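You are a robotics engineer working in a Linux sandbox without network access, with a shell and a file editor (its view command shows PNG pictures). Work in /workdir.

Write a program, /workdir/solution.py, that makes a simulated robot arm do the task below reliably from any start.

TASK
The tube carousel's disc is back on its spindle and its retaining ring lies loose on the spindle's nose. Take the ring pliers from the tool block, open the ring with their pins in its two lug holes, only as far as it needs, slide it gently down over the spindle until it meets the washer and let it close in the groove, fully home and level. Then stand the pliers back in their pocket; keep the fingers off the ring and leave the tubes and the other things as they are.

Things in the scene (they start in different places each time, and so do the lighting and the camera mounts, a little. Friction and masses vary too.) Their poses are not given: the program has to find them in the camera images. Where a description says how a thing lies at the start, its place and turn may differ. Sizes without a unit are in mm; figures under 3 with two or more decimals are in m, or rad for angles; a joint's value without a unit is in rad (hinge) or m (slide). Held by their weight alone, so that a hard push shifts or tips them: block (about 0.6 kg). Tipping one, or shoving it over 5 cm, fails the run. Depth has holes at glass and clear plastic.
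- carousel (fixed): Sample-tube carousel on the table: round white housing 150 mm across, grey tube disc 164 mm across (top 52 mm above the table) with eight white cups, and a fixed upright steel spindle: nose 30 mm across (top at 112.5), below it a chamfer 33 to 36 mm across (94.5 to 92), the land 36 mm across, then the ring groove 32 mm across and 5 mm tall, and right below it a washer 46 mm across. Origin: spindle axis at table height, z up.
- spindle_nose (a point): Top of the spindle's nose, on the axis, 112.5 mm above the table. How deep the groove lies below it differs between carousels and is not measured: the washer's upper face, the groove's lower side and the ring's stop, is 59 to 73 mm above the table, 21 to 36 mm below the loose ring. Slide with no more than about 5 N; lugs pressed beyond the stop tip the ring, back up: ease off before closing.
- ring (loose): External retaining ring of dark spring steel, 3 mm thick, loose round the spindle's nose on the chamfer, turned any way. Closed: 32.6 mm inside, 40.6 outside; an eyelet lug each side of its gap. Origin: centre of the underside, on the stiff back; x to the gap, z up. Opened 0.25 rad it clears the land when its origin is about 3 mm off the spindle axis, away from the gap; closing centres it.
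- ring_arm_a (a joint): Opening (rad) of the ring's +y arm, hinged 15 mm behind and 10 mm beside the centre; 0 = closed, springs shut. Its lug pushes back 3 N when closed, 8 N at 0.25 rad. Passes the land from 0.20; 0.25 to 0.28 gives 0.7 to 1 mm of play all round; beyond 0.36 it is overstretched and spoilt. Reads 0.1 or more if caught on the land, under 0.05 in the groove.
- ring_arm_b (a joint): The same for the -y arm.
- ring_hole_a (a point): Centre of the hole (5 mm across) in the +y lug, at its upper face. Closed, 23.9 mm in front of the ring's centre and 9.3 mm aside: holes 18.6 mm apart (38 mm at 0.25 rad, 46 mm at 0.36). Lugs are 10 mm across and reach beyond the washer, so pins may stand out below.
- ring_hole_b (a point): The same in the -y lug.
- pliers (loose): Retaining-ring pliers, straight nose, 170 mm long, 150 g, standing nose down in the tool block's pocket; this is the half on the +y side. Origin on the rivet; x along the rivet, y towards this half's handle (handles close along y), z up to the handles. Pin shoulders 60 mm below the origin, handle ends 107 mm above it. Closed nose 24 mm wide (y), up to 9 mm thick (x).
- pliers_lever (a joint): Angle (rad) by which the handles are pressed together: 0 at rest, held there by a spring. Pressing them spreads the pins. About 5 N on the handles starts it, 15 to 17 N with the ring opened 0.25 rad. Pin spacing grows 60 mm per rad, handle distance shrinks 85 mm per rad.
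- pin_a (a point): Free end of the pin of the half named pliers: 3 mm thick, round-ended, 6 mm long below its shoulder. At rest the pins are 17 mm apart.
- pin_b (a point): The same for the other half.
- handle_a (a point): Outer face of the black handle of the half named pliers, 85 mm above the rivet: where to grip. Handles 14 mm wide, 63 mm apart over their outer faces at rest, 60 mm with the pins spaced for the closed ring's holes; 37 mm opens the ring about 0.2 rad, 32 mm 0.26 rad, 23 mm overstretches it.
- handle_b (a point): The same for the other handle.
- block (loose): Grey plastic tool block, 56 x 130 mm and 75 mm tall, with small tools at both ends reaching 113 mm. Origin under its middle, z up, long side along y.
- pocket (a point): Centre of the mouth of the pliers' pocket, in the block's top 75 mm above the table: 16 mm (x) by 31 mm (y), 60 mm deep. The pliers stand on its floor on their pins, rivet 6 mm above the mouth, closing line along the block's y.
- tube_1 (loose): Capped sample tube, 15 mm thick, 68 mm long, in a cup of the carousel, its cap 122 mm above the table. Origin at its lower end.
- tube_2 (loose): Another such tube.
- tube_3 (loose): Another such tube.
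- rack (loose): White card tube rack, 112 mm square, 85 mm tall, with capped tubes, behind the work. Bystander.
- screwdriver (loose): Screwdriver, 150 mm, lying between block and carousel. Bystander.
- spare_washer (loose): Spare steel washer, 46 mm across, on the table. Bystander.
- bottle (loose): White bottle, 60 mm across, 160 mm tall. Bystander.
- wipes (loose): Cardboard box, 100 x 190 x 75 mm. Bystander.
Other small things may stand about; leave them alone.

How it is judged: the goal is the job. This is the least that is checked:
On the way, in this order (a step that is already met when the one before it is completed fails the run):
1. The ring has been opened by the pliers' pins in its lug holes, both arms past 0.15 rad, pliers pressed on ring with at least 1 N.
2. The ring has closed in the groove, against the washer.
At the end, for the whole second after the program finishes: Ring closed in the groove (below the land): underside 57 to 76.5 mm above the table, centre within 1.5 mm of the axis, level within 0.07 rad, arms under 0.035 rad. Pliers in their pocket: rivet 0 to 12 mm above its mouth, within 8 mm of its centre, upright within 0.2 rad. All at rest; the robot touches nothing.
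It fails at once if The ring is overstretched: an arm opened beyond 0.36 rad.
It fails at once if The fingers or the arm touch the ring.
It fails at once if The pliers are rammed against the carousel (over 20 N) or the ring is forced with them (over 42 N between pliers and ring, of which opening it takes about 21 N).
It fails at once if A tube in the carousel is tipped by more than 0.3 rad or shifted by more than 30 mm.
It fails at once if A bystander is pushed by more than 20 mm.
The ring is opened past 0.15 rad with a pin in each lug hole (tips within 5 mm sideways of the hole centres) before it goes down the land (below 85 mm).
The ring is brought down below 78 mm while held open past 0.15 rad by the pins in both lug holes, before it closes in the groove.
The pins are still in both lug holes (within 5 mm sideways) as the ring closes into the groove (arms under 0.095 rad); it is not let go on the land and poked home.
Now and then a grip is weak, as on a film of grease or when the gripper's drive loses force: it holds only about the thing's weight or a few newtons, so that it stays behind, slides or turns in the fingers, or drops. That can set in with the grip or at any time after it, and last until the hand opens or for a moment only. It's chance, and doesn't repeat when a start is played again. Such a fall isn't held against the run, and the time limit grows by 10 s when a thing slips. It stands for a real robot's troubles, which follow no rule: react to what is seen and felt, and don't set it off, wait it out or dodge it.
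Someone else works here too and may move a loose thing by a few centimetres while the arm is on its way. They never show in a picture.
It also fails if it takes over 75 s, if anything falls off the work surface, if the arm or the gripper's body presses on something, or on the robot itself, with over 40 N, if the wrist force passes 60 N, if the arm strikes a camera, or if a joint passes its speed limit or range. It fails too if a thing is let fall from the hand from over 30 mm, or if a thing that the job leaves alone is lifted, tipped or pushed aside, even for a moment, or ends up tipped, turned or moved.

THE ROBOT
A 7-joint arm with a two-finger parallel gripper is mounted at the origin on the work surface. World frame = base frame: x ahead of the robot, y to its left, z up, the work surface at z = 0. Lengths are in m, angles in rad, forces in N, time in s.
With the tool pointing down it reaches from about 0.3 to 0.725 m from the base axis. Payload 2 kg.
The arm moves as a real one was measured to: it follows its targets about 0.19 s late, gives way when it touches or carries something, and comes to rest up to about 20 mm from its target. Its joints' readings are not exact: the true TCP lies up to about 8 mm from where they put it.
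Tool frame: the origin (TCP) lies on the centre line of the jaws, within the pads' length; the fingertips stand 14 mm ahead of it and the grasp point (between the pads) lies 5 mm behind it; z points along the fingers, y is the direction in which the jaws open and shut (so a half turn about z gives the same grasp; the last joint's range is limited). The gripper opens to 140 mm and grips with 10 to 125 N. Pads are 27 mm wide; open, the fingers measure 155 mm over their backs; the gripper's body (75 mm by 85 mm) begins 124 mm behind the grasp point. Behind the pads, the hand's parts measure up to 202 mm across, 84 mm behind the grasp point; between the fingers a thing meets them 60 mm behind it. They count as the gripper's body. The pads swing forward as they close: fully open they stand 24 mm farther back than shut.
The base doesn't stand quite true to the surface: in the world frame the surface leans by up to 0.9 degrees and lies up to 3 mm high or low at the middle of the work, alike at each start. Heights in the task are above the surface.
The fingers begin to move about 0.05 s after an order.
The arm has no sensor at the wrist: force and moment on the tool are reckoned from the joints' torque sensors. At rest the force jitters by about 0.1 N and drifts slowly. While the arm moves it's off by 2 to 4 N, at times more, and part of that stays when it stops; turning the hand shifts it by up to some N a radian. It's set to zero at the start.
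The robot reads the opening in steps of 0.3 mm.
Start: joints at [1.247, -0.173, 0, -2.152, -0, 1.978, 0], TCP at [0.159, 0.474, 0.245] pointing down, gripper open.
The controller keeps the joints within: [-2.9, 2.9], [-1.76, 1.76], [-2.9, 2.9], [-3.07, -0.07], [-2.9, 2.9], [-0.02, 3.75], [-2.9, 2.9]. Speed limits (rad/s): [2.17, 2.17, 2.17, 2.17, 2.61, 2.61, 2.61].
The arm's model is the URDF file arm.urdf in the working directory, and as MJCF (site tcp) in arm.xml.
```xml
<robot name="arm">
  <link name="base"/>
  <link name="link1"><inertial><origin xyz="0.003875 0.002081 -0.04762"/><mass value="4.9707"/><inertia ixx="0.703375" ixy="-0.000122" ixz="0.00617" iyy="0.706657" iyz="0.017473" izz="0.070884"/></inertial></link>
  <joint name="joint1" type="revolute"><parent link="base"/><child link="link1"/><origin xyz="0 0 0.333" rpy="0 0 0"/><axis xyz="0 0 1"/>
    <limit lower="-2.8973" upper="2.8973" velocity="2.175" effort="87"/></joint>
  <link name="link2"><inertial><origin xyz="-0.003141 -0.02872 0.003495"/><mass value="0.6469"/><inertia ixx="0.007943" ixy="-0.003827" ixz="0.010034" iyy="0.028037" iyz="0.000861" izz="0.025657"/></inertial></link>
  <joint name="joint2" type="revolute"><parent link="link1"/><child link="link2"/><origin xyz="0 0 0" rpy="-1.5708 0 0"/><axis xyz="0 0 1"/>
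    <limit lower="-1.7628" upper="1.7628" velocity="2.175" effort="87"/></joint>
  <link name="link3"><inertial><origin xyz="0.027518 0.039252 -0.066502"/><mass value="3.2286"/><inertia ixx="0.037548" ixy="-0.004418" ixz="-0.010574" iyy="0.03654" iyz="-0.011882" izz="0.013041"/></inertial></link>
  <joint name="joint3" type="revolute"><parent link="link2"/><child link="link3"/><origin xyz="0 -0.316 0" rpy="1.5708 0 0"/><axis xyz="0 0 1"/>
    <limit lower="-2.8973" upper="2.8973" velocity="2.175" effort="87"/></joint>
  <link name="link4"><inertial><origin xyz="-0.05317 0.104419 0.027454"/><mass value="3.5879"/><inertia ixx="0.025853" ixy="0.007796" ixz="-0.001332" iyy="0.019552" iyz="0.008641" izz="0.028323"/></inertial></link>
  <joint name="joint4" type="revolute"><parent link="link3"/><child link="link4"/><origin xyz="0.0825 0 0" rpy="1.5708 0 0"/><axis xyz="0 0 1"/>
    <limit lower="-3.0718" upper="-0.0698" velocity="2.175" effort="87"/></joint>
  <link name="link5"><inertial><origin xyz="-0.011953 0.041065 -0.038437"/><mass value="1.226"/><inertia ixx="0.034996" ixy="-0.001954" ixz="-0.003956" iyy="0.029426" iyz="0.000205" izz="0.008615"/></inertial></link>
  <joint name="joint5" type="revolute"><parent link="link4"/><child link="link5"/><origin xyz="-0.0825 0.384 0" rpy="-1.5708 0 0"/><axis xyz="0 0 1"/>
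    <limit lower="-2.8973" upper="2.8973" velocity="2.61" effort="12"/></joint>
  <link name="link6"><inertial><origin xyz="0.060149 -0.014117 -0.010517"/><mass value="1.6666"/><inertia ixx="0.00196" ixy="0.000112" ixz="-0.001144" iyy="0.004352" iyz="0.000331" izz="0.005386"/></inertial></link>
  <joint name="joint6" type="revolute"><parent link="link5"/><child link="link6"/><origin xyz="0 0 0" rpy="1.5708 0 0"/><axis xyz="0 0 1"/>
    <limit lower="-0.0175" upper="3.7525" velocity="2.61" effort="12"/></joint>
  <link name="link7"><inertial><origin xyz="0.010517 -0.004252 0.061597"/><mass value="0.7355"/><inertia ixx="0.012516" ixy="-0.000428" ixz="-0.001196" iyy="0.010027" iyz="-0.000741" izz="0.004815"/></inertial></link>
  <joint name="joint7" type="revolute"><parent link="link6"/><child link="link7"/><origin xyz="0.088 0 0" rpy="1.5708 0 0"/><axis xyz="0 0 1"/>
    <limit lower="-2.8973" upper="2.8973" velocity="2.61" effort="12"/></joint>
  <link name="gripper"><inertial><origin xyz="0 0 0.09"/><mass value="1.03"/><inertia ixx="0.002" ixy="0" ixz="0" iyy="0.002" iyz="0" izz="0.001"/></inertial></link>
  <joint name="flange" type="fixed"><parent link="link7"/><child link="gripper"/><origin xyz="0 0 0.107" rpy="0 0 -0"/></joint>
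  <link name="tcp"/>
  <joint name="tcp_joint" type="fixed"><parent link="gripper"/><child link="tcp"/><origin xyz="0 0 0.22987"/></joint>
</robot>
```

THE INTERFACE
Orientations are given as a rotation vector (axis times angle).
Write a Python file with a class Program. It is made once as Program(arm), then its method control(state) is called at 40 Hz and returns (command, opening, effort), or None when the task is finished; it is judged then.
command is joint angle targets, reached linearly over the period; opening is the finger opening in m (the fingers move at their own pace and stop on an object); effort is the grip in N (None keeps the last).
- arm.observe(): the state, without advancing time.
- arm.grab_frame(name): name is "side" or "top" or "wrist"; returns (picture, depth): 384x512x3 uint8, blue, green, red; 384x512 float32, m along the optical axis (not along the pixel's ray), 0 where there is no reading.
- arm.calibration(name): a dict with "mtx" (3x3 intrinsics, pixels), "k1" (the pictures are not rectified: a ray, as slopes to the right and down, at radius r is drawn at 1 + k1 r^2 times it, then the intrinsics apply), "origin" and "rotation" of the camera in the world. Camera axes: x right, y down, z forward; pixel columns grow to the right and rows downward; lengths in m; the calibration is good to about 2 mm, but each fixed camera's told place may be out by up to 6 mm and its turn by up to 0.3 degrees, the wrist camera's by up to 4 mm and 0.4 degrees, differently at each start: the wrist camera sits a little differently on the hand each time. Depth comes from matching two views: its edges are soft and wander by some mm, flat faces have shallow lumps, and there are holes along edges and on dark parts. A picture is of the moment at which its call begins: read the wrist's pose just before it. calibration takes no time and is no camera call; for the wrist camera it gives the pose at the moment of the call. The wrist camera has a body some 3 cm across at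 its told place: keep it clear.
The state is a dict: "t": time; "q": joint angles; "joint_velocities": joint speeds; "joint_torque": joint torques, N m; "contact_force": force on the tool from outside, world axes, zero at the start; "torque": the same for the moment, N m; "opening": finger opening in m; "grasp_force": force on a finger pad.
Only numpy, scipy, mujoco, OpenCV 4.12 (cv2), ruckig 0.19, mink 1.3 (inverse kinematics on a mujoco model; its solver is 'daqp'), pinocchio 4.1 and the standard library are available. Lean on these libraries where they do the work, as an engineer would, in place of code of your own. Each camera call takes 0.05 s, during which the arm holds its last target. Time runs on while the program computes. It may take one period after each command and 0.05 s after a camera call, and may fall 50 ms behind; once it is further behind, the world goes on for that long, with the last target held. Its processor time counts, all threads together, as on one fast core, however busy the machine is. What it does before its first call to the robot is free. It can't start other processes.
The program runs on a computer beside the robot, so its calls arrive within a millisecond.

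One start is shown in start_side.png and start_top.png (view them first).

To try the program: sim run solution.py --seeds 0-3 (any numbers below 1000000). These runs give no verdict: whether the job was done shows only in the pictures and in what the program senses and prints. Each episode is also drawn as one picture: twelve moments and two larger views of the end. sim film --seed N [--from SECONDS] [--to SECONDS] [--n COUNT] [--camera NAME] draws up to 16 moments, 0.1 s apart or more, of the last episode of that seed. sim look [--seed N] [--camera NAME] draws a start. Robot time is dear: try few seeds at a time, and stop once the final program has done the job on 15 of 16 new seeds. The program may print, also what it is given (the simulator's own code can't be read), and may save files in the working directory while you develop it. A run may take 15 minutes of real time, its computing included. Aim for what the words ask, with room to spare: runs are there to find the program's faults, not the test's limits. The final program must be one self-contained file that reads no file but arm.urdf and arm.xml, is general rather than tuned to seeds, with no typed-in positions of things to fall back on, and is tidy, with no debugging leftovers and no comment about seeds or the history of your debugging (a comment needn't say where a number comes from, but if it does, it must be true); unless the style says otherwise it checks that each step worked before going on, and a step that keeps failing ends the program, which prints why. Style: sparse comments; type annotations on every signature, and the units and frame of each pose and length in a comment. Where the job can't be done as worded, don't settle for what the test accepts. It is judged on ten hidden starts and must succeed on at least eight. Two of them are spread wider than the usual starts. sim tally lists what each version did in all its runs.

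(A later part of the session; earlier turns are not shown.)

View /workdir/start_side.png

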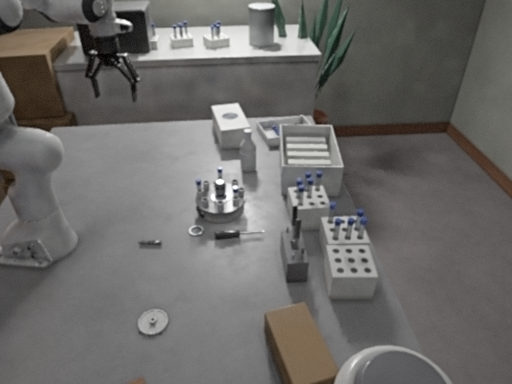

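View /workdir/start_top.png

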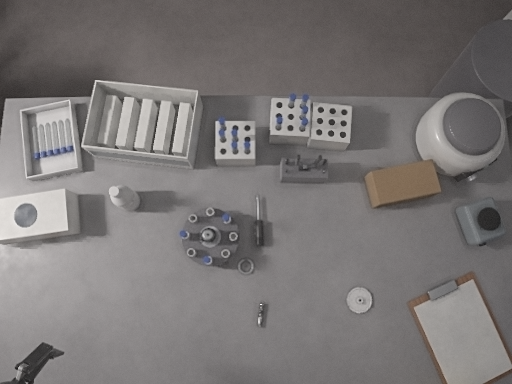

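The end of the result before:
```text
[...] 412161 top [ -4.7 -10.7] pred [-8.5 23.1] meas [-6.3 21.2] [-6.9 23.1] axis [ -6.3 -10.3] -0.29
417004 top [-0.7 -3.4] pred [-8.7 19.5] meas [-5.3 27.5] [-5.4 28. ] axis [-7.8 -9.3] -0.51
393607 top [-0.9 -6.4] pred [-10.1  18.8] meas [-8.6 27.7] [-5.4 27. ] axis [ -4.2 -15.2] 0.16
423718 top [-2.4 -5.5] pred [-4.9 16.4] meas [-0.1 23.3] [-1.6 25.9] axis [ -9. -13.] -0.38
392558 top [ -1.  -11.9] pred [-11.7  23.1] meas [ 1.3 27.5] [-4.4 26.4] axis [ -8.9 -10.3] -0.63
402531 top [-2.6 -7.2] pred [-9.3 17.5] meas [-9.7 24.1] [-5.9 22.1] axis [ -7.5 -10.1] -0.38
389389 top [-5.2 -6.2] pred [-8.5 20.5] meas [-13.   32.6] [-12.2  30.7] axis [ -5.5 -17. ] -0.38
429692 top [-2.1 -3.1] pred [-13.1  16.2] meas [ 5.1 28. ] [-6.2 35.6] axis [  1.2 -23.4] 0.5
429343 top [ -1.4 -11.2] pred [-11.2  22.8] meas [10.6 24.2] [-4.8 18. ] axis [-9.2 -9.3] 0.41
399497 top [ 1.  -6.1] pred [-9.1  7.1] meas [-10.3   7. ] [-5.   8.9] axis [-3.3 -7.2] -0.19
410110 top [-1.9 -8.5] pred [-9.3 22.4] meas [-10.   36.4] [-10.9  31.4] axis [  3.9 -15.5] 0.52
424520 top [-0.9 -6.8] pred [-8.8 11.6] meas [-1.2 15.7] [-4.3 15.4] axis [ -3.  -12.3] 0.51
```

```bash
cd /workdir; cp solution.py dev/v1.py; cat > solution.py <<'E'
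"""Fit the carousel's retaining ring with the ring pliers and put the pliers back.

Units: m, rad, N, s. Points are in the world (base) frame unless marked as tool frame.
A pose is the TCP's [x, y, z, yaw, pitch, roll] in the world frame, as the joint readings have it;
its angles are zero with the fingers pointing down and tool x along world x.
"""
from __future__ import annotations

from collections import deque
from collections.abc import Generator, Sequence
from dataclasses import dataclass, replace
from typing import Any, TypeVar

import cv2
import mink
import mujoco
import numpy as np
import ruckig
from scipy import ndimage
from scipy.spatial.transform import Rotation

Array = np.ndarray
State = dict[str, Any]
T = TypeVar("T")
Steps = Generator[None, None, T]  # yields once per control period

DT = 0.025  # s
DOWN = np.diag([1.0, -1.0, -1.0])
Z = np.array([0.0, 0.0, 1.0])

# Heights above the table, m.
NOSE_TOP = 0.1125
BLOCK_TOP = 0.075
TRAVEL_HEIGHT = 0.335  # of the TCP; the held pliers clear the bottle
TRAVEL_REACH = 0.67  # m from the base axis, at that height

# Lengths, m.
RING_BELOW_NOSE = 0.015  # upper face of the loose ring
STOP_DEPTH = (0.018, 0.040)  # of the washer below the loose ring, with margins
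BLOCK_HALF = (0.028, 0.065)  # block frame
POCKET_DEPTH = 0.060
PIN_LENGTH = 0.006
PLIERS_LENGTH = 0.173  # pin tips to handle ends
HANDLE_TO_SHOULDER = 0.1653  # as depth pictures show it: they round the handle ends off
GRIP_DEPTH = 0.027  # handle ends to TCP

# Edges of a prong's face as the wrist camera sees them at the opening HOLD: start and end (mm,
# pliers frame about the shoulders' midpoint), number of samples, outward direction.
PRONG_EDGES = (
    ([-2.5, 7.3, 0], [-2.5, 11.6, 0], 10, [-1, 0, 0]),
    ([-2.6, 12.5, 5], [-4.0, 12.3, 45], 8, [0, 1, 0]),
    ([-2.6, 6.2, 4], [-3.0, 5.8, 14], 3, [0, -1, 0]),
)

# Finger openings, m.
CLEAR = 0.095
HOLD = 0.062  # pins spaced for the closed ring's holes
BITE = 0.048  # ring opened about 0.1 rad
SPREAD = 0.029  # ring opened about 0.27 rad
# Opening against how far the pads' swing and the handles' roll carry the shoulders along tool z, m.
PLIERS_ADVANCE = ([SPREAD, 0.042, 0.052, HOLD], [0.0045, 0.0037, 0.0022, 0.0])
# Opening against how far the pins must go towards the spindle to keep the ring centred, m.
PINS_INWARD = ([SPREAD, 0.046, 0.057], [0.0042, 0.001, 0.0])

# Forces on a pad, N.
EFFORT = 40.0
HOLD_FORCE = 2.5  # the pliers' own spring gives more than this
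RING_FORCE = 8.3  # from BITE to SPREAD the pliers alone give less, with the ring more


class StepFailed(Exception):
    """A step did not work; the message says why."""


class GripFailed(StepFailed):
    """The pliers have slipped in the fingers, or the fingers have lost their force."""


class PliersLost(Exception):
    """The pliers have left the fingers."""


def rotation(pose: Array) -> Array:
    """Tool axes of a pose."""
    return Rotation.from_euler("ZYX", pose[3:]).as_matrix() @ DOWN


def heading(yaw: float) -> Array:
    return np.array([np.cos(yaw), np.sin(yaw), 0.0])


def azimuth(point: Array) -> float:
    return float(np.arctan2(point[1], point[0]))


def nearest_half_turn(yaw: float, reference: float) -> float:
    return reference + (yaw - reference + np.pi / 2) % np.pi - np.pi / 2


def eased(count: int) -> Array:
    """Fractions rising to 1 with a soft start and stop."""
    return (1 - np.cos(np.pi * np.arange(1, count + 1) / count)) / 2


class Servo:
    """Makes the compliant arm track a joint reference by offsetting its targets.

    The gains and torques below were identified from the arm's motion. The torque at which each
    joint slides, either way, is learnt while the arm moves freely and is fed forward. With
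    learning off the arm stays soft, and its lag behind the reference measures the contact force.
    """

    JOINT_K = np.array([40.0, 30, 50, 25, 35, 25, 10])  # N m / rad
    JOINT_D = np.array([5.2, 6.4, 7.0, 5.6, 4.2, 2.6, 1.25])  # N m s / rad
    FLANGE_K = np.array([400.0, 400, 400, 15, 15, 15])  # N / m, N m / rad
    FLANGE_D = np.array([37.0, 37, 37, 2, 2, 2])  # N s / m, N m s / rad
    FRICTION = np.array([0.86, 1.0, 0.74, 0.8, 0.73, 0.73, 0.32])  # N m
    BIAS = np.array([0.07, -1.27, -0.09, 1.0, 0.17, 0.09, 0.0])  # N m
    DELAY = 0.065  # s
    DEAD_BAND = 0.0003  # rad
    CREEP = 0.002  # rad / s; slower than this a joint counts as stuck

    def __init__(self, model: mujoco.MjModel, state: State) -> None:
        self.model, self.data = model, mujoco.MjData(model)
        start = [(state["t"] - 1.0, state["q"].copy()), (state["t"] - DT, state["q"].copy())]
        self.references, self.targets = deque(start, 12), deque(start, 12)
        self.speeds = deque([np.zeros(7)] * 4, 4)  # as measured
        self.speed = np.zeros(7)  # of the reference
        self.forward, self.backward = self.BIAS + self.FRICTION, self.BIAS - self.FRICTION
        self.learning = True
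        self.due = state["q"].copy()  # where the joints should be now

    @staticmethod
    def recall(history: deque[tuple[float, Array]], t: float) -> Array:
        times, values = zip(*history)
        return np.array([np.interp(t, times, column) for column in np.transpose(values)])

    def impedance(self, q: Array) -> tuple[Array, Array, Array]:
        """Stiffness, damping and mass in joint space."""
        self.data.qpos[:] = q
        mujoco.mj_forward(self.model, self.data)
        jac, mass = np.zeros((6, 7)), np.zeros((7, 7))
        mujoco.mj_jacBody(self.model, self.data, jac[:3], jac[3:], self.model.body("gripper").id)
        mujoco.mj_fullM(self.model, self.data, mass)
        return (np.diag(self.JOINT_K) + jac.T * self.FLANGE_K @ jac,
                np.diag(self.JOINT_D) + jac.T * self.FLANGE_D @ jac, mass)

    def learn(self, friction: Array, error: Array) -> None:
        """Follow the friction of sliding joints, and push harder on those stuck off their mark."""
        rising, falling = np.min(self.speeds, 0) > self.CREEP, np.max(self.speeds, 0) < -self.CREEP
        stuck = (abs(self.speeds[-1]) < self.CREEP) & (abs(error) > 0.7 * self.DEAD_BAND)
        nudge = 0.3 * DT * stuck * np.sign(error)
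        self.forward += 0.15 * rising * np.clip(friction - self.forward, -0.25, 0.25) + np.maximum(nudge, 0)
        self.backward += 0.15 * falling * np.clip(friction - self.backward, -0.25, 0.25) + np.minimum(nudge, 0)
        self.forward = np.clip(self.forward, self.BIAS - 3, self.BIAS + 3)
        self.backward = np.clip(self.backward, self.BIAS - 3, self.forward)

    def step(self, state: State, reference: Array) -> Array:
        t, q, qd = state["t"], state["q"], state["joint_velocities"]
        last_t, last_reference = self.references[-1]
        speed = (reference - last_reference) / DT
        acceleration = np.clip((speed - self.speed) / DT, -8, 8)
        self.speed = speed
        self.references.append((t, reference))
        self.speeds.append(qd)
        self.due = self.recall(self.references, t - self.DELAY - DT)
        error = self.due - q

        stiffness, damping, mass = self.impedance(q)
        if self.learning:
            self.learn(stiffness @ (self.recall(self.targets, t - self.DELAY) - q) - damping @ qd
                       - mass @ (qd - self.speeds[-2]) / max(t - last_t, DT), error)
        predicted = error + 0.06 * (speed - qd) * (abs(speed) < 0.01)
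        way = np.clip(speed / 0.001 + predicted / self.DEAD_BAND, -1, 1)
        torque = (damping @ speed + mass @ acceleration
                  + (1 + way) / 2 * self.forward + (1 - way) / 2 * self.backward)
        target = reference + np.linalg.solve(stiffness, torque)
        self.targets.append((t + DT, target))
        return target


@dataclass
class Shot:
    """One camera frame, with the camera's origin and axes and the tool's, in the world frame."""

    grey: Array
    depth: Array
    rays: Array  # per pixel, camera frame, z = 1
    matrix: Array
    k1: float
    origin: Array
    axes: Array
    tcp: Array
    tool: Array

    def turned(self, turn: Array) -> Shot:
        """The same frame with hand and camera turned about the TCP."""
        return replace(self, origin=self.tcp + turn @ (self.origin - self.tcp),
                       axes=turn @ self.axes, tool=turn @ self.tool)

    def cloud(self, stride: int = 1) -> Array:
        depth, rays = self.depth[::stride, ::stride], self.rays[::stride, ::stride]
        valid = depth > 0
        return (rays[valid] * depth[valid, None]) @ self.axes.T + self.origin

    def tool_cloud(self) -> Array:
        return (self.cloud() - self.tcp) @ self.tool

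    def pixels(self, points: Array) -> Array:
        local = (points - self.origin) @ self.axes
        slope = local[..., :2] / local[..., 2:]
        slope = slope * (1 + self.k1 * (slope**2).sum(-1, keepdims=True))
        return (slope * np.diag(self.matrix)[:2] + self.matrix[:2, 2]).astype(np.float32)

    def brightness(self, points: Array) -> Array:
        """Log brightness at a grid of points."""
        return np.log(cv2.remap(self.grey, self.pixels(points), None, cv2.INTER_CUBIC).clip(5))

    def behind(self, points: Array) -> Array:
        """How far (m) the seen surface lies behind each of a grid of points; NaN if unknown."""
        depth = cv2.remap(self.depth, self.pixels(points), None, cv2.INTER_NEAREST)
        return np.where(depth > 0, depth - (points - self.origin) @ self.axes[:, 2], np.nan)


def grid(half: float, step: float) -> Array:
    """Level square grid of offsets (m) about zero, indexed [x, y]."""
    n = round(half / step)
    x, y = np.mgrid[-n:n + 1, -n:n + 1] * step
    return np.stack([x, y, np.zeros_like(x)], -1)


def share(image: Array, mask: Array) -> Array:
    """Mean of the image under the mask, for every placing of the mask."""
    kernel = (mask / mask.sum()).astype(np.float32)
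    return cv2.filter2D(image.astype(np.float32), -1, kernel, borderType=cv2.BORDER_REPLICATE)


def peak(score: Array) -> tuple[int, ...]:
    return np.unravel_index(np.argmax(score), score.shape)


def fit_table(points: Array) -> tuple[Array, float]:
    """The table's unit normal and its distance (m) from the origin along it."""
    terms, plane = np.c_[points[:, :2], np.ones(len(points))], np.zeros(3)
    for band in (0.025, 0.012, 0.005):
        near = abs(points[:, 2] - terms @ plane) < band
        plane = np.linalg.lstsq(terms[near], points[near, 2], rcond=None)[0]
    normal = np.r_[-plane[:2], 1]
    return normal / np.linalg.norm(normal), float(plane[2])


def best_block(inside: Array, outside: Array, step: float, yaws: Array) -> tuple[float, tuple[int, ...], float]:
    """Score (2 at best), cell and yaw of the block's outline in two evidence maps."""
    offsets, found = grid(0.084, step), []
    for yaw in yaws:
        beyond = np.maximum(abs(offsets @ heading(yaw)) - BLOCK_HALF[0],
                            abs(offsets @ heading(yaw + np.pi / 2)) - BLOCK_HALF[1])
        score = share(inside, beyond < 0) + share(outside, (beyond > 0) & (beyond < 0.014))
        score = ndimage.gaussian_filter(score, 0.0015 / step)
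        found.append((float(score.max()), peak(score), float(yaw)))
    return max(found)


def survey(shot: Shot) -> tuple[Array, Array, Array, float]:
    """From the top camera: the table's normal, and roughly the spindle's nose, the pocket and its yaw."""
    step, corner, shape = 0.004, np.array([0.22, -0.56]), (150, 280)  # covers the arm's reach
    points = shot.cloud()
    cells = np.round((points[:, :2] - corner) / step).astype(int)
    within = ((cells >= 0) & (cells < shape)).all(1)
    points, cells = points[within], cells[within]
    up, level = fit_table(points[::7])
    height = np.full(shape, -1.0)
    np.maximum.at(height, tuple(cells.T), points @ up - level)

    def above(cell: tuple[int, ...], rise: float) -> Array:
        xy = corner + step * np.array(cell)
        return np.r_[xy, level + rise - xy @ up[:2]]

    radius = np.linalg.norm(grid(0.108, step), axis=-1)
    disc = (share((height > 0.04) & (height < 0.09), (radius > 0.025) & (radius < 0.076))
            + share(height < 0.025, (radius > 0.088) & (radius < 0.105))
            + 0.5 * share(height > 0.085, radius < 0.015))
    near_tall = ndimage.maximum_filter(height, 25) > 0.1
    score, cell, yaw = best_block((height > 0.055) & near_tall, height < 0.05, step,
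                                  np.radians(np.arange(-90, 90, 7.5)))
    if disc.max() < 1.7 or score < 1.4:
        raise StepFailed("the top camera does not show both the carousel and the tool block")
    return up, above(peak(disc), NOSE_TOP), above(cell, BLOCK_TOP), yaw


def locate_block(shot: Shot, mouth: Array, yaw: float) -> tuple[Array, float]:
    """Centre of the pocket's mouth and the block's yaw, given rough ones."""
    points = shot.cloud(2)
    points = points[abs(points[:, 2] - mouth[2]) < 0.014]
    for half, step, turns in ((0.15, 0.003, np.arange(-0.6, 0.61, 0.06)),
                              (0.09, 0.001, np.arange(-0.045, 0.046, 0.015))):
        heights = points[np.linalg.norm(points[:, :2] - mouth[:2], axis=1) < half / 2, 2]
        if len(heights) < 50:
            raise StepFailed("the tool block is not near where it was")
        cells = np.r_[mouth[:2], np.median(heights)] + grid(half, step)
        behind = shot.behind(cells)
        top = np.where(np.isnan(behind) | (behind < -0.006), 0.5, behind < 0.015)
        score, cell, yaw = best_block(top, 1 - top, step, yaw + turns)
        mouth = cells[cell]
    if score < 1.4:
        raise StepFailed("the tool block is not seen clearly")
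    return mouth, yaw


def standing_handles(shot: Shot, axes: Array, ends: Array) -> Array | None:
    """Midpoint of the standing pliers' handle ends, given a rough one and the block's axes."""
    local = (shot.cloud() - ends) @ axes
    local = local[(abs(local) < [0.03, 0.042, 0.012]).all(1)]
    found = []
    for side in (-1, 1):
        handle = local[side * local[:, 1] > 0.008]
        if len(handle) < 25:
            return None
        top = np.percentile(handle[:, 2], 85)
        found.append(np.r_[handle[handle[:, 2] > top - 0.004, :2].mean(0), top])
    return ends + axes @ np.mean(found, 0)


def locate_spindle(shots: Sequence[Shot], nose: Array) -> Array:
    """Centre of the spindle's top face, given a rough one: by depth, then by its dark centre hole."""
    points = np.vstack([shot.cloud(2) for shot in shots])
    for reach, band in ((0.035, 0.010), (0.020, 0.004), (0.010, 0.003)):
        top = points[(np.linalg.norm(points[:, :2] - nose[:2], axis=1) < reach)
                     & (abs(points[:, 2] - nose[2]) < band)]
        if len(top) < 10:
            raise StepFailed("the spindle's nose is not seen")
        nose = np.r_[top[:, :2].mean(0), np.median(top[:, 2])]
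    step = 0.0002
    offsets, radius = grid(0.011, step), np.linalg.norm(grid(0.005, step), axis=-1)
    picture = np.mean([shot.brightness(nose + offsets) for shot in shots], 0)
    score = share(picture, (radius > 0.0036) & (radius < 0.005)) - share(picture, radius < 0.0034)
    score = ndimage.gaussian_filter(score, 2) * (np.linalg.norm(offsets, axis=-1) < 0.005)
    return nose + offsets[peak(score)]


@dataclass
class Ring:
    """The ring as seen: midpoint of its holes' mouths, direction of its gap, opening of each arm."""

    holes: Array
    gap: float
    angle: float

    @staticmethod
    def hole(angle: float) -> complex:
        """The +y hole about the spindle's axis (m, x to the gap); opening shifts the ring backwards."""
        return complex(-0.015, 0.010) + complex(0.0389, -0.0007) * np.exp(1j * angle) - 0.0105 * angle

    def centre(self) -> Array:
        return self.holes - self.hole(self.angle).real * heading(self.gap)


def locate_ring(shots: Sequence[Shot], centre: Array, gap: float, span: float,
                angles: Sequence[float] = (0.0,)) -> Ring | None:
    """Match the two dark eyelets, with the gap within span of the given direction.

    centre is the point of the spindle's axis level with the ring's upper face.
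    """
    step, half = 0.00025, 0.038
    cells = centre + grid(half, step)
    picture = np.mean([shot.brightness(cells) for shot in shots], 0)
    behind = np.array([shot.behind(cells) for shot in shots])
    level = np.where(np.isnan(behind), 0.6, abs(behind) < 0.012).mean(0)
    radius = np.linalg.norm(grid(0.007, step), axis=-1)
    eyelet = (radius > 0.0027) & (radius < 0.0048)
    around = (share(picture, radius < 0.002) + share(picture, (radius > 0.0055) & (radius < 0.007))) / 2
    contrast = around - share(picture, eyelet)

    def match(image: Array, shifts: Array, gaps: Array, angle: float) -> Array:
        pair = np.exp(1j * gaps)[:, None] * [Ring.hole(angle), np.conj(Ring.hole(angle))]
        holes = (shifts[:, 0] + 1j * shifts[:, 1])[:, None, None] + pair
        return ndimage.map_coordinates(image, (np.array([holes.real, holes.imag]) + half) / step, order=1).mean(-1)

    gaps, shifts = gap + np.arange(-span, span, 0.035), grid(0.0015, 0.0005).reshape(-1, 3)
    evidence = contrast + 0.5 * share(level, eyelet)
    which, _, turn = peak(np.array([match(evidence, shifts, gaps, angle) for angle in angles]))
    angle = angles[which]
    gaps, shifts = gaps[turn] + np.arange(-0.1, 0.101, 0.008), grid(0.002, 0.0002).reshape(-1, 3)
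    fine = match(contrast, shifts, gaps, angle)
    i, j = peak(fine - 0.01 * (shifts**2).sum(1, keepdims=True) / 0.001**2)
    if fine[i, j] < 0.08:
        return None
    return Ring(centre + shifts[i] + Ring.hole(angle).real * heading(gaps[j]), float(gaps[j]), angle)


def pad_faces(local: Array) -> tuple[float, float]:
    """Tool y of the two pads' inner faces (+y first), from a point cloud in the tool frame."""
    pads = local[(abs(local - [0, 0, -0.05]) < [0.025, 0.065, 0.01]).all(1), 1]
    if min((pads > 0).sum(), (pads < 0).sum()) < 10:
        raise StepFailed("the fingers are not seen")
    return np.percentile(pads[pads > 0], 3), np.percentile(pads[pads < 0], 97)


def held_handles(shots: Sequence[Shot]) -> Array:
    """Outer faces of the held pliers' handle ends (+y first), tool frame."""
    local = np.vstack([shot.tool_cloud() for shot in shots])
    local = local[(abs(local - [0, 0, -0.01]) < [0.035, 0.045, 0.05]).all(1)]
    found = []
    for face in pad_faces(local):
        inward = np.sign(face) * (face - local[:, 1])
        handle = local[(inward > 0.003) & (inward < 0.009)]
        if len(handle) < 25:
            raise PliersLost
        end = handle[handle[:, 2] < np.percentile(handle[:, 2], 10) + 0.004]
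        found.append([np.mean(np.percentile(end[:, 0], [5, 95])), face, np.median(end[:, 2])])
    return np.array(found)


@dataclass
class Grip:
    """The held pliers in the tool frame at the opening HOLD: handle ends and shoulders' midpoint."""

    ends: Array
    shoulders: Array
    measured: bool  # False while the shoulders are only presumed to hang below the handles

    @staticmethod
    def hanging(ends: Array) -> Grip:
        return Grip(ends, ends.mean(0) + HANDLE_TO_SHOULDER * Z, False)

    def axes(self) -> Array:
        """The pliers' axes: z up the handles, x near the tool's x."""
        z = self.ends.mean(0) - self.shoulders
        x = np.cross(self.ends[1] - self.ends[0], z)
        x, z = x / np.linalg.norm(x), z / np.linalg.norm(z)
        return np.c_[x, np.cross(z, x), z]


def measure_grip(shots: Sequence[Shot]) -> Grip:
    """Find the held pliers' shoulders in pictures taken on the move.

    The polished nose hardly differs from what lies behind it, but it keeps still in the
    pictures. Its outline is fitted to the edge of that still region.
    """
    shot, grip = shots[0], Grip.hanging(held_handles(shots[-2:]))
    column, row = shot.pixels(shot.tool @ grip.shoulders + shot.tcp).astype(int)
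    window = np.s_[row - 35:row + 35, column - 40:column + 40]
    frames = np.log(np.array([each.grey[window] for each in shots]) + 10)
    change = np.minimum(abs(np.diff(frames, axis=0)), 0.3).mean(0)
    still, moving = np.percentile(change, 10), np.percentile(change[:35, 25:55], 30)
    motion = np.zeros_like(shot.grey)
    motion[window] = np.clip((change - still) / max(moving - still, 0.02), 0, 1)

    outline, outward = [], []
    for mirror in ([1, -1, 1], [1, 1, 1]):
        for start, stop, count, normal in PRONG_EDGES:
            outline.extend(np.linspace(start, stop, count) / 1000 * mirror)
            outward.extend(np.tile(normal, (count, 1)) * mirror)

    top, fit = grip.ends.mean(0), grip
    for half, step, across in ((0.024, 0.0008, 0.0014), (0.0016, 0.0001, 0.0009)):
        places = (fit.shoulders + grid(half, step)).reshape(-1, 3)
        places[:, 2] = top[2] + np.sqrt(HANDLE_TO_SHOULDER**2 - ((places - top)[:, :2] ** 2).sum(1))
        clarity = np.zeros(len(places))
        for way in (1, -1):
            probes = places[:, None] + (outline + way * across * np.array(outward)) @ fit.axes().T
            pixels = shot.pixels(probes @ shot.tool.T + shot.tcp)
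            clarity += way * cv2.remap(motion, pixels, None, cv2.INTER_LINEAR).mean(1)
        fit = Grip(grip.ends, places[np.argmax(clarity)], True)
    return fit if clarity.max() > 0.15 else grip


class Robot:
    """Motion, touch and pictures."""

    def __init__(self, arm: Any) -> None:
        self.arm = arm
        self.model = mujoco.MjModel.from_xml_path("arm.xml")
        self.data = mujoco.MjData(self.model)
        self.configuration = mink.Configuration(self.model)
        self.reach = mink.FrameTask("tcp", "site", 1.0, 1.0)
        self.elbow = mink.PostureTask(self.model, np.array([0, 0, 0.03, 0, 0, 0, 0]))
        self.elbow.set_target(np.zeros(7))
        self.limits = [mink.ConfigurationLimit(self.model, min_distance_from_limits=0.08)]
        self.rays: dict[str, Array] = {}
        self.up = Z  # the table's normal
        self.tilt = np.eye(3)  # turns the hand from where the joint readings put it to where it is
        self.opening = CLEAR
        self.state = arm.observe()
        self.configuration.update(self.state["q"])
        self.servo = Servo(self.model, self.state)
        self.pose = self.pose_of(*self.forward(self.state["q"]), 0.0)  # the reference

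    def joint_targets(self) -> Array:
        self.reach.set_target(mink.SE3.from_rotation_and_translation(
            mink.SO3.from_matrix(rotation(self.pose)), self.pose[:3]))
        for _ in range(2):
            change = mink.solve_ik(self.configuration, [self.reach, self.elbow], 1.0, "daqp", 1e-5,
                                   limits=self.limits)
            self.configuration.integrate_inplace(change / max(1.0, abs(change).max() / 0.04), 1.0)
        return self.servo.step(self.arm.observe(), self.configuration.q)

    def forward(self, q: Array) -> tuple[Array, Array]:
        """TCP position and tool axes."""
        self.data.qpos[:] = q
        mujoco.mj_kinematics(self.model, self.data)
        site = self.data.site("tcp")
        return site.xpos.copy(), self.tilt @ site.xmat.reshape(3, 3)

    def pose_of(self, tcp: Array, tool: Array, yaw: float) -> Array:
        """Pose for the TCP position and tool axes, its yaw counted to the turn nearest the given one."""
        angles = Rotation.from_matrix(self.tilt.T @ tool @ DOWN).as_euler("ZYX")
        angles[0] = yaw + (angles[0] - yaw + np.pi) % (2 * np.pi) - np.pi
        return np.r_[tcp, angles]

    def upright(self, yaw: float) -> Array:
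        """Axes with z along the table's normal and x towards yaw."""
        y = np.cross(self.up, heading(yaw))
        y /= np.linalg.norm(y)
        return np.c_[np.cross(y, self.up), y, self.up]

    def hand_at(self, tcp: Array, yaw: float) -> Array:
        return self.pose_of(tcp, self.upright(yaw) @ DOWN, yaw)

    def shifted(self, offset: Array) -> Array:
        return self.pose + np.r_[offset, 0, 0, 0]

    def error(self) -> Array:
        """From where the TCP should be to where it is; a contact makes about 1 mm per N."""
        return self.forward(self.state["q"])[0] - self.forward(self.servo.due)[0]

    def shoot(self, camera: str = "wrist") -> Shot:
        tcp, tool = self.forward(self.arm.observe()["q"])
        told = self.arm.calibration(camera)
        picture, depth = self.arm.grab_frame(camera)
        if camera not in self.rays:
            rows, columns = np.indices(depth.shape, np.float32)
            slopes = cv2.undistortPoints(np.dstack([columns, rows]).reshape(-1, 1, 2), told["mtx"],
                                         np.array([told["k1"], 0, 0, 0]))
            self.rays[camera] = np.dstack([slopes.reshape(*depth.shape, 2), np.ones_like(depth)])
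        shot = Shot(cv2.cvtColor(picture, cv2.COLOR_BGR2GRAY).astype(np.float32), depth, self.rays[camera],
                    told["mtx"], told["k1"], told["origin"], Rotation.from_rotvec(told["rotation"]).as_matrix(),
                    tcp, self.tilt.T @ tool)
        return shot.turned(self.tilt) if camera == "wrist" else shot

    def look(self, count: int = 1, level: bool = False) -> Steps[list[Shot]]:
        """Settle and take wrist pictures; with level, take the hand's tilt from the table in them."""
        yield from self.wait(0.25)
        shots = [self.shoot() for _ in range(count)]
        if not level:
            return shots
        turn = Rotation.from_rotvec(np.cross(fit_table(shots[0].cloud(4))[0], self.up)).as_matrix()
        self.tilt = turn @ self.tilt
        return [shot.turned(turn) for shot in shots]

    def wait(self, seconds: float) -> Steps[None]:
        for _ in range(round(seconds / DT)):
            yield

    def move(self, goal: Array, speed: float = 0.35, acceleration: float = 0.9) -> Steps[None]:
        """Straight move to a pose; speed in m/s and acceleration in m/s^2."""
        request, path = ruckig.InputParameter(6), ruckig.Trajectory(6)
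        request.current_position, request.target_position = self.pose, goal
        request.max_velocity = [speed] * 3 + [1.2] * 3
        request.max_acceleration = [acceleration] * 3 + [3.0] * 3
        request.max_jerk = [5 * acceleration] * 3 + [15.0] * 3
        request.synchronization = ruckig.Synchronization.Phase
        ruckig.Ruckig(6).calculate(request, path)
        for t in np.arange(DT, path.duration + DT, DT):
            self.pose = np.array(path.at_time(min(t, path.duration))[0])
            yield
            if np.linalg.norm(self.error()) > 0.02:
                raise StepFailed("something is in the arm's way")

    def travel(self, goal: Array) -> Steps[None]:
        """Go up, across and down to a pose, drawing the arm in where the height is out of reach."""
        for end in (self.pose, goal):
            corner = end.copy()
            corner[2] = max(TRAVEL_HEIGHT, end[2])
            corner[:2] *= min(1.0, TRAVEL_REACH / np.linalg.norm(corner[:2]))
            yield from self.move(corner)
        yield from self.move(goal, 0.2)

    def press(self, distance: float, speed: float, lag: float, pad_change: float = np.inf) -> Steps[bool]:
        """Lower the hand by up to the distance; True if it stalls first, lagging by lag (m).

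        Raises GripFailed if the force on the pads changes by pad_change (N).
        """
        self.servo.learning = False
        lags: deque[float] = deque(maxlen=int(0.0016 / speed / DT) + 2)
        start = self.state
        while distance > 0:
            stride = min(distance, speed * DT * min(1.0, (self.state["t"] - start["t"] + DT) / 0.15))
            self.pose, distance = self.shifted(-stride * self.up), distance - stride
            yield
            lags.append(self.error() @ self.up)
            stalled = lags[-1] - lags[0] > 0.7 * speed * DT * (lags.maxlen - 1)
            pushed = (self.state["contact_force"] - start["contact_force"]) @ self.up > 8
            if pushed or lags[-1] > (lag if stalled else lag + 0.0015):
                return True
            if abs(self.state["grasp_force"] - start["grasp_force"]) > pad_change:
                raise GripFailed("the grip on the pliers gave way")
        return False

    def ease_off(self, clearance: float = 0.0) -> Steps[None]:
        """Take the load off by bringing the reference to the clearance (m) above the hand."""
        rise = (self.forward(self.state["q"])[0] - self.pose[:3]) @ self.up + clearance
        yield from self.move(self.shifted(rise * self.up), 0.03, 0.5)

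    def set_fingers(self, opening: float, seconds: float) -> Steps[None]:
        for self.opening in np.linspace(self.opening, opening, round(seconds / DT)):
            yield
        yield from self.wait(0.15)


class Program(Robot):
    """The job, as one generator that control() advances once a period."""

    nose: Array  # centre of the spindle's top face
    mouth: Array  # centre of the pocket's mouth
    block_yaw: float
    ring: Ring
    grip: Grip

    def __init__(self, arm: Any) -> None:
        super().__init__(arm)
        self.holding = False
        self.slack = 0  # periods without force on the pads while holding
        self.ring_home = False
        self.steps = self.job()

    def control(self, state: State) -> tuple[Array, float, float] | None:
        self.state = state
        self.slack = self.slack + 1 if self.holding and state["grasp_force"] < 0.1 else 0
        try:
            if self.slack > 10:
                self.steps.throw(PliersLost())
            else:
                next(self.steps)
        except StopIteration:
            print("Done: the ring is in its groove and the pliers are in their pocket.")
            return None
        except StepFailed as failure:
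            print(f"Stopped: {failure}.")
            return None
        return self.joint_targets(), self.opening, EFFORT

    def job(self) -> Steps[None]:
        self.up, self.nose, self.mouth, yaw = survey(self.shoot("top"))
        self.block_yaw = nearest_half_turn(yaw, azimuth(self.mouth))
        yaw = azimuth(self.nose)
        yield
        yield from self.move(self.hand_at(self.nose + 0.1 * self.up + 0.04 * heading(yaw), yaw))
        yield from self.find_loose_ring(0.0, np.pi)
        for _ in range(3):
            trouble = None
            try:
                yield from self.fetch_pliers()
                trouble = yield from self.use_pliers()
                yield from self.stow_pliers()
            except PliersLost:
                print("The pliers have slipped out of the fingers.")
                self.holding, self.opening, self.servo.learning = False, CLEAR, True
                yield from self.wait(0.3)
                yield from self.travel(self.over_block())
            if (yield from self.find_standing_pliers()) is None:
                raise StepFailed("the pliers are not standing in their pocket")
            if self.ring_home:
                return
            if trouble and not isinstance(trouble, GripFailed):
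                raise trouble
            print("Taking the pliers again.")
        raise StepFailed("the grip on the pliers keeps failing")

    # Taking the pliers and putting them back

    def over_block(self) -> Array:
        return self.hand_at(self.mouth + 0.165 * self.up, self.block_yaw)

    def find_standing_pliers(self) -> Steps[Array | None]:
        """From above the block: the TCP position for gripping the pliers, if they stand in the pocket."""
        shot, = yield from self.look(level=True)
        self.mouth, self.block_yaw = locate_block(shot, self.mouth, self.block_yaw)
        ends = standing_handles(shot, self.upright(self.block_yaw),
                                self.mouth + (PLIERS_LENGTH - POCKET_DEPTH) * self.up)
        jaws = np.mean(pad_faces(shot.tool_cloud())) * shot.tool[:, 1]
        yield
        return None if ends is None else ends - GRIP_DEPTH * self.up - jaws

    def fetch_pliers(self) -> Steps[None]:
        for _ in range(4):
            yield from self.move(self.over_block())
            if not (yield from self.straddle_handles()):
                continue
            yield from self.set_fingers(0.074, 0.1)
            self.servo.learning = False
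            yield from self.set_fingers(HOLD, 0.3)
            yield from self.move(self.shifted(0.035 * self.up), 0.06, 0.4)
            self.servo.learning = True
            try:
                self.grip = Grip.hanging(held_handles((yield from self.look())))
                self.check_grip()
            except (GripFailed, PliersLost):
                print("The pliers did not come up firmly; gripping again.")
                yield from self.set_down(0.035)
                continue
            self.holding = True
            yield from self.move(self.shifted(0.075 * self.up), 0.15)
            return
        raise StepFailed("the pliers cannot be taken from their pocket")

    def straddle_handles(self) -> Steps[bool]:
        """Bring the open fingers round the handles; False if these are not, or no longer, where expected."""
        tcp = yield from self.find_standing_pliers()
        if tcp is None:
            return False
        ends = tcp + GRIP_DEPTH * self.up
        for height in (0.045, 0.0):
            yield from self.move(self.hand_at(tcp + height * self.up, self.block_yaw), 0.15)
            yield from self.wait(0.1)
            seen = standing_handles(self.shoot(), self.upright(self.block_yaw), ends)
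            if seen is None or np.linalg.norm(seen - ends) > 0.007:
                yield from self.move(self.shifted((0.07 - height) * self.up), 0.15)
                return False
            yield
        return True

    def check_grip(self) -> None:
        if self.state["grasp_force"] < HOLD_FORCE or self.state["opening"] > self.opening + 0.002:
            raise GripFailed("the fingers have lost their force")
        if abs(self.grip.ends[:, 2].mean() + GRIP_DEPTH) > 0.007 or self.grip.axes()[2, 2] > -np.cos(0.1):
            raise GripFailed("the pliers have slipped in the fingers")

    def watch_grip(self, shots: Sequence[Shot]) -> None:
        """Forget where the shoulders are if the handles have moved between the pads."""
        ends = held_handles(shots)
        if np.linalg.norm((ends - self.grip.ends).mean(0)) > 0.0015:
            self.grip = Grip.hanging(ends)

    def find_pins(self, backdrop: Array) -> Steps[None]:
        """Sweep the shoulders across a point over dark and bright things, ending 30 mm beyond it."""
        yaw, shots = self.pose[3], []
        yield from self.move(self.pliers_at(backdrop - 0.03 * heading(yaw), yaw), 0.1, 0.5)
        start = self.pose
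        for i, part in enumerate(eased(54)):
            aside = 0.006 * np.sin(2 * np.pi * part) * heading(yaw + np.pi / 2)
            self.pose = start + np.r_[0.06 * part * heading(yaw) + aside, 0, 0, 0]
            yield
            if i % 3 == 2 and i > 3:
                shots.append(self.shoot())
        yield from self.wait(0.15)
        self.grip = measure_grip(shots)

    def shoulders_offset(self) -> Array:
        """The shoulders' midpoint in the tool frame at the present opening."""
        return self.grip.shoulders + np.interp(self.opening, *PLIERS_ADVANCE) * Z

    def shoulders(self) -> Array:
        tcp, tool = self.forward(self.state["q"])
        return tcp + tool @ self.shoulders_offset()

    def pliers_at(self, shoulders: Array, yaw: float) -> Array:
        """Pose that holds the pliers upright with their shoulders' midpoint at the given place."""
        tool = self.upright(yaw) @ self.grip.axes().T
        return self.pose_of(shoulders - tool @ self.shoulders_offset(), tool, yaw)

    def stow_pliers(self) -> Steps[None]:
        def view() -> Array:
            return self.pliers_at(self.mouth + 0.06 * self.up + 0.03 * heading(self.block_yaw), self.block_yaw)

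        def height() -> float:
            return float((self.shoulders() - self.mouth) @ self.up)

        yield from self.travel(view())
        for attempt in range(4):
            shots = yield from self.look(level=True)
            self.mouth, self.block_yaw = locate_block(shots[0], self.mouth, self.block_yaw)
            self.watch_grip(shots)
            if attempt or not self.grip.measured:
                yield from self.find_pins(self.mouth + 0.055 * self.up - 0.01 * heading(self.block_yaw))
            yield
            yield from self.move(self.pliers_at(self.mouth + 0.05 * self.up, self.block_yaw), 0.1, 0.5)
            yield from self.move(self.pliers_at(self.mouth + 0.012 * self.up, self.block_yaw), 0.08, 0.5)
            yield from self.press(0.058, 0.035, 0.003)
            if height() < -0.035:
                yield from self.set_down(POCKET_DEPTH - PIN_LENGTH + height() + 0.008)
                yield from self.move(self.shifted(0.07 * self.up), 0.15)
                return
            print("The pliers missed their pocket; looking again.")
            yield from self.move(self.shifted((0.06 - height()) * self.up), 0.08, 0.5)
            self.servo.learning = True
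            yield from self.move(view(), 0.1, 0.5)
        raise StepFailed("the pliers do not go into their pocket")

    def set_down(self, distance: float) -> Steps[None]:
        """Lower the pliers, already in the pocket, to its floor and let go."""
        yield from self.press(distance, 0.02, 0.002)
        self.holding = False
        yield from self.ease_off()
        yield from self.set_fingers(0.07, 0.2)
        yield from self.set_fingers(CLEAR, 0.15)
        self.servo.learning = True

    # Fitting the ring

    def find_loose_ring(self, gap: float, span: float) -> Steps[None]:
        for _ in range(3):
            shots = yield from self.look(2, level=True)
            self.nose = locate_spindle(shots, self.nose)
            ring = locate_ring(shots, self.nose - RING_BELOW_NOSE * self.up, gap, span)
            yield
            if ring:
                self.ring = ring
                return
            yield from self.move(self.shifted(0.015 * heading(self.pose[3] + 0.8)), 0.1, 0.5)
        raise StepFailed("the ring is not seen on the spindle's nose")

    def depth(self) -> float:
        """How far the shoulders are below the loose ring's upper face."""
        return float((self.nose - self.shoulders()) @ self.up) - RING_BELOW_NOSE

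    def use_pliers(self) -> Steps[StepFailed | None]:
        """Fit the ring and come away from it; returns what went wrong, if anything."""
        trouble = None
        yaw = nearest_half_turn(self.ring.gap, azimuth(self.nose))
        yield from self.travel(self.pliers_at(self.nose + 0.06 * self.up - 0.03 * heading(yaw), yaw))
        try:
            yield from self.engage_ring()
            yield from self.seat_ring()
        except StepFailed as failure:
            print(f"Breaking off: {failure}.")
            trouble = failure
        depth = self.depth()
        yield from self.withdraw()
        if depth > STOP_DEPTH[0]:
            yaw = self.pose[3]
            yield from self.move(self.pliers_at(self.nose + 0.02 * self.up + 0.034 * heading(yaw), yaw), 0.1, 0.5)
            shots = yield from self.look(2)
            centre = locate_spindle(shots, self.nose) - (RING_BELOW_NOSE + depth) * self.up
            ring = locate_ring(shots, centre, self.ring.gap, 0.3, np.arange(0, 0.23, 0.02))
            self.ring_home = bool(ring and ring.angle < 0.05 and np.linalg.norm(ring.centre() - centre) < 0.0015)
            yield
            if not self.ring_home:
                return StepFailed("the ring is not seen closed in its groove")
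        return trouble

    def engage_ring(self) -> Steps[None]:
        """Get the pins into the lug holes and take up the ring's spring."""
        for attempt, along in enumerate((0.0, 0.0, 0.001, -0.001)):
            self.watch_grip([self.shoot()])
            self.check_grip()
            yield from self.find_pins(self.nose + 0.03 * self.up)
            self.check_grip()
            yield from self.find_loose_ring(self.ring.gap, np.pi if attempt else 0.3)
            if (yield from self.aim_pins()) and (yield from self.insert_pins(along)):
                return
            print("The pins are not in the lug holes; looking again.")
            yield from self.withdraw()
        raise StepFailed("the pins do not go into the lug holes")

    def aim_pins(self) -> Steps[bool]:
        """Take a last look with the pins just short of hiding the eyelets."""
        yaw = nearest_half_turn(self.ring.gap, self.pose[3])
        yield from self.move(self.pliers_at(self.ring.holes + 0.027 * self.up + 0.008 * heading(yaw), yaw), 0.1, 0.5)
        shots = yield from self.look(2)
        self.watch_grip(shots)
        ring = locate_ring(shots, self.ring.centre(), self.ring.gap, 0.1)
        yield
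        if ring and np.linalg.norm(ring.holes - self.ring.holes) < 0.002:
            self.ring = Ring((ring.holes + self.ring.holes) / 2, (ring.gap + self.ring.gap) / 2, 0.0)
        return self.grip.measured

    def insert_pins(self, along: float) -> Steps[bool]:
        """Lower the pins, along (m) off the holes, and squeeze; True if the ring pushes back."""
        yaw = nearest_half_turn(self.ring.gap, self.pose[3])
        holes = self.ring.holes + along * heading(yaw)
        yield from self.move(self.pliers_at(holes + 0.021 * self.up, yaw), 0.03, 0.2)
        yield from self.move(self.pliers_at(holes + 0.009 * self.up, yaw), 0.02, 0.2)
        yield from self.press(0.010, 0.008, 0.0015)
        yield from self.wait(0.1)
        yield from self.ease_off()
        if self.depth() < -0.003:
            return False
        yield from self.work_pliers(BITE)
        self.check_grip()
        return self.state["grasp_force"] > RING_FORCE

    def work_pliers(self, opening: float, shift: Array = 0 * Z, least_force: float = 0.0) -> Steps[bool]:
        """Open or close the ring, keeping it about the spindle but for the shift (m).

        Stops, returning False, if the force on the pads falls under least_force (N).
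        """
        def offset() -> Array:
            inward = np.interp(self.opening, *PINS_INWARD) * heading(self.ring.gap)
            return self.tilt @ rotation(self.pose) @ self.shoulders_offset() + inward

        start, anchor = self.opening, self.pose[:3] + offset()
        for part in eased(int(abs(opening - start) / 0.016 / DT) + 8):
            self.opening = start + part * (opening - start)
            self.pose = np.r_[anchor - offset() + np.sin(part * np.pi / 2) * shift, self.pose[3:]]
            yield
            if self.state["grasp_force"] < least_force:
                return False
        yield from self.wait(0.1)
        return True

    def seat_ring(self) -> Steps[None]:
        """Open the ring clear of the chamfer, slide it to the washer and let it close."""
        axis = self.nose - RING_BELOW_NOSE * self.up
        shift = axis - self.ring.centre() + 0.003 * self.up
        for nudge in (0.0007, -0.0014, 0.0007, 0.0):
            try:
                self.servo.learning = self.depth() < 0.003
                yield from self.work_pliers(SPREAD, shift)
                yield from self.wait(0.2)
                self.check_grip()
                stalled = yield from self.press(STOP_DEPTH[1] - self.depth(), 0.008, 0.0026, 1.0)
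            except GripFailed:
                yield from self.renew_grip()
                shift = 0 * Z
                continue
            at_stop = stalled and self.depth() > STOP_DEPTH[0]
            yield from self.ease_off(0.0003)
            if (at_stop and (yield from self.work_pliers(BITE, least_force=RING_FORCE))
                    and (yield from self.work_pliers(HOLD, least_force=HOLD_FORCE))):
                return
            print("The ring has caught on the land; trying again.")
            yield from self.work_pliers(SPREAD)
            rise = 0.006 if at_stop else self.depth() + 0.003
            yield from self.move(self.shifted(rise * self.up), 0.015, 0.2)
            shift = -nudge * heading(self.ring.gap)
        raise StepFailed("the ring does not go home")

    def renew_grip(self) -> Steps[None]:
        """After the grip gave way: a ring caught on the land holds the pliers while the fingers grip afresh."""
        yield from self.ease_off()
        yield from self.wait(0.15)
        if self.state["opening"] < self.opening + 0.002 and self.state["grasp_force"] > RING_FORCE:
            return
        yield from self.work_pliers(HOLD, least_force=0.5)
        caught = self.state["opening"]
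        if caught > 0.055:
            raise GripFailed("the grip on the pliers gave way")
        print("The grip gave way with the ring on the land; gripping again.")
        self.holding, paused = False, self.opening
        self.opening = caught + 0.012
        yield from self.wait(0.2)
        yield from self.set_fingers(min(paused, caught) - 0.004, 0.2)
        self.holding = True

    def withdraw(self) -> Steps[None]:
        """Slacken the pins in their holes and lift them above the spindle."""
        if self.opening < HOLD and not (yield from self.work_pliers(HOLD, least_force=0.5)):
            yield from self.work_pliers(self.opening - 0.005)
        if self.depth() > -PIN_LENGTH:
            yield from self.move(self.shifted(0.009 * self.up), 0.02, 0.2)
        self.servo.learning = True
        yield from self.move(self.shifted(max(self.depth() + 0.035, 0) * self.up), 0.08, 0.5)
        if self.opening < HOLD:
            yield from self.set_fingers(HOLD, 0.5)
E
python - <<'E'
s=open('/workdir/dev/wrap.py').read()
s=s.replace("class Logged","""def spy(name,fmt):
    f=getattr(mod,name)
    def g(*a,**k):
        r=f(*a,**k); print(name,fmt(r,a)); return r
    setattr(mod,name,g)
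spy('locate_ring',lambda r,a: r and f"off {(r.centre()-a[1])[:2]*1e3} gap {r.gap:.3f} ang {r.angle:.2f} z {a[1][2]:.4f}")
spy('measure_grip',lambda r,a:f"{r.ends.mean(0)*1e3} {r.shoulders*1e3} {r.measured}")
spy('locate_block',lambda r,a:f"{(r[0]-a[1])*1e3} {r[1]-a[2]:.3f}")
spy('standing_handles',lambda r,a:None if r is None else (r-a[2])@a[1]*1e3)
np.set_printoptions(precision=1)
class Logged""",1)
s=s.replace("    def save(s):","""    def press(s,*a):
        s.shoot()
        r=yield from super().press(*a); print('press',a[1],r,f"t {s.state['t']:.1f} lag {s.error()@s.up*1e3:.1f} depth {s.depth()*1e3:.1f} gf {s.state['grasp_force']:.1f}" if hasattr(s,'grip') else ''); return r
    def save(s):""").replace("        s.shoot()\n","        if a[1]==.008 and s.opening<.04: s.shoot(); yield\n")
open('/workdir/dev/wrap.py','w').write(s)
E
sed -i "s/fit_ring\/press/seat_ring\/press\/press/" dev/lags.py
cat > dev/go.sh <<'E'
sim run ${2:-dev/run.py} --seeds $1 | tee dev/out.txt | grep -v -e printed -e drawn | cut -c1-150 | sed 's/(forces smoothed.*limit)//'; python dev/lags.py $(awk '/ id /{print $2}' dev/out.txt)
E
sh dev/go.sh 6,12,13,15
```

View /workdir/dev/m.png

```text
seed 6: ran (45.31 s, 0.41 s of it while the program computed)
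  peaks : {'wrist_N': 3.03, 'joint_speed': 0.38}
    locate_ring off [ 0.  -0.2] gap 2.793 ang 0.00 z 0.1048
    locate_block [ 1.  -5.   6.6] -0.045
    standing_handles [-0.5 -0.5 -1.3]
    standing_handles [ 0.8  1.2 -0.2]
    standing_handles [-0.1  1.9 -0.5]
    measure_grip [  0.4  -1.2 -25.1] [  1.2  -2.5 140.2] True
    locate_ring off [0.4 0. ] gap 2.785 ang 0.00 z 0.1054
    locate_ring off [-0.8  0.8] gap 2.789 ang 0.00 z 0.1054
    press 0.008 False t 19.7 lag 0.0 depth 0.3 gf 4.0
    press 0.008 True t 27.8 lag 3.1 depth 33.0 gf 13.7
    locate_ring off [ 0.2 -0.2] gap 2.803 ang 0.00 z 0.0728
    locate_block [2.  0.  0.3] -0.000
    press 0.035 False t 41.0 lag -0.5 depth 67.8 gf 4.0
    press 0.02 True t 41.7 lag 2.1 depth 79.2 gf 4.2
    locate_block [-2.  -1.  -0.3] 0.015
    standing_handles [11.3 -0.5 -1.8]
    Done: the ring is in its groove and the pliers are in their pocket.
    id 429692
seed 12: ran (43.17 s, 0.39 s of it while the program computed)
  peaks : {'wrist_N': 3.22, 'joint_speed': 0.5}
    locate_ring off [-0.2  0. ] gap -0.475 ang 0.00 z 0.0995
    locate_block [ 1.  -8.   1.7] -0.015
    standing_handles [ 0.2  0.8 -0.6]
    standing_handles [-0.4  0.3 -0. ]
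    standing_handles [-0.7  0.1 -0.1]
    measure_grip [ -0.3   0.3 -26.1] [  0.3   0.2 139.2] True
    locate_ring off [-0.2  0.4] gap -0.491 ang 0.00 z 0.0998
    locate_ring off [0.4 0.2] gap -0.509 ang 0.00 z 0.0998
    press 0.008 False t 19.3 lag 0.4 depth -0.1 gf 4.1
    press 0.008 True t 26.8 lag 2.7 depth 27.0 gf 14.4
    locate_ring off [-0.4  0.4] gap -0.516 ang 0.00 z 0.0734
    locate_block [ 1.   0.  -0.1] 0.015
    press 0.035 False t 38.9 lag -0.4 depth 67.1 gf 4.0
    press 0.02 True t 39.5 lag 2.0 depth 77.1 gf 4.3
    locate_block [-1.   0.   0.1] -0.000
    standing_handles [ 0.7  0.2 -0.7]
    Done: the ring is in its groove and the pliers are in their pocket.
    id 412161
seed 13: ran (43.01 s, 0.38 s of it while the program computed)
  peaks : {'wrist_N': 3.38, 'joint_speed': 0.5}
    locate_ring off [-0.2  0. ] gap -0.093 ang 0.00 z 0.0971
    locate_block [ 3.  -4.  -2.7] -0.000
    standing_handles [0.4 1.5 0. ]
    standing_handles [-0.6  2.5 -0.1]
    standing_handles [-1.7  2.5  0.3]
    measure_grip [ -1.2  -2.1 -26.4] [ -0.9  -1.2 138.9] True
    locate_ring off [0. 0.] gap -0.090 ang 0.00 z 0.0970
    locate_ring off [0.2 0.2] gap -0.097 ang 0.00 z 0.0970
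    press 0.008 False t 19.7 lag 0.7 depth -0.2 gf 4.1
    press 0.008 True t 26.6 lag 2.7 depth 22.0 gf 14.7
    locate_ring off [-0.6 -0. ] gap -0.125 ang 0.00 z 0.0753
    locate_block [ 1.   0.  -0.3] 0.015
    press 0.035 False t 38.8 lag -0.5 depth 66.5 gf 4.0
    press 0.02 True t 39.4 lag 2.4 depth 75.1 gf 4.3
    locate_block [-1.   0.   0.4] -0.000
    standing_handles [ 5.9  0.4 -0.1]
    Done: the ring is in its groove and the pliers are in their pocket.
    id 426831
seed 15: ran (44.2 s, 0.35 s of it while the program computed)
  peaks : {'wrist_N': 3.08, 'joint_speed': 0.51}
    locate_ring off [-0.2  0. ] gap -3.135 ang 0.00 z 0.0979
    locate_block [  8.  -15.    4.4] 0.015
    standing_handles [ 0.1  0.9 -0.4]
    standing_handles [ 0.1 -3.9  0.4]
    standing_handles [-0.6 -3.7  0.4]
    measure_grip [ -0.2   3.7 -26. ] [  0.2   3.7 139.3] True
    locate_ring off [-0.2 -0.6] gap -3.154 ang 0.00 z 0.0977
    locate_ring off [-0.6 -0.2] gap -3.142 ang 0.00 z 0.0977
    press 0.008 False t 20.3 lag 0.5 depth -0.1 gf 4.1
    press 0.008 True t 27.1 lag 2.6 depth 22.2 gf 14.4
    locate_ring off [0.4 0. ] gap -3.145 ang 0.00 z 0.0763
    locate_block [ 1.   1.  -0.1] 0.015
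    press 0.035 False t 40.0 lag -0.5 depth 66.4 gf 4.0
    press 0.02 True t 40.6 lag 2.2 depth 75.6 gf 4.3
    locate_block [-1.  -1.   0.2] -0.015
    standing_handles [-8.7 -0.8 -0.6]
    Done: the ring is in its groove and the pliers are in their pocket.
    id 399966
4 run
```

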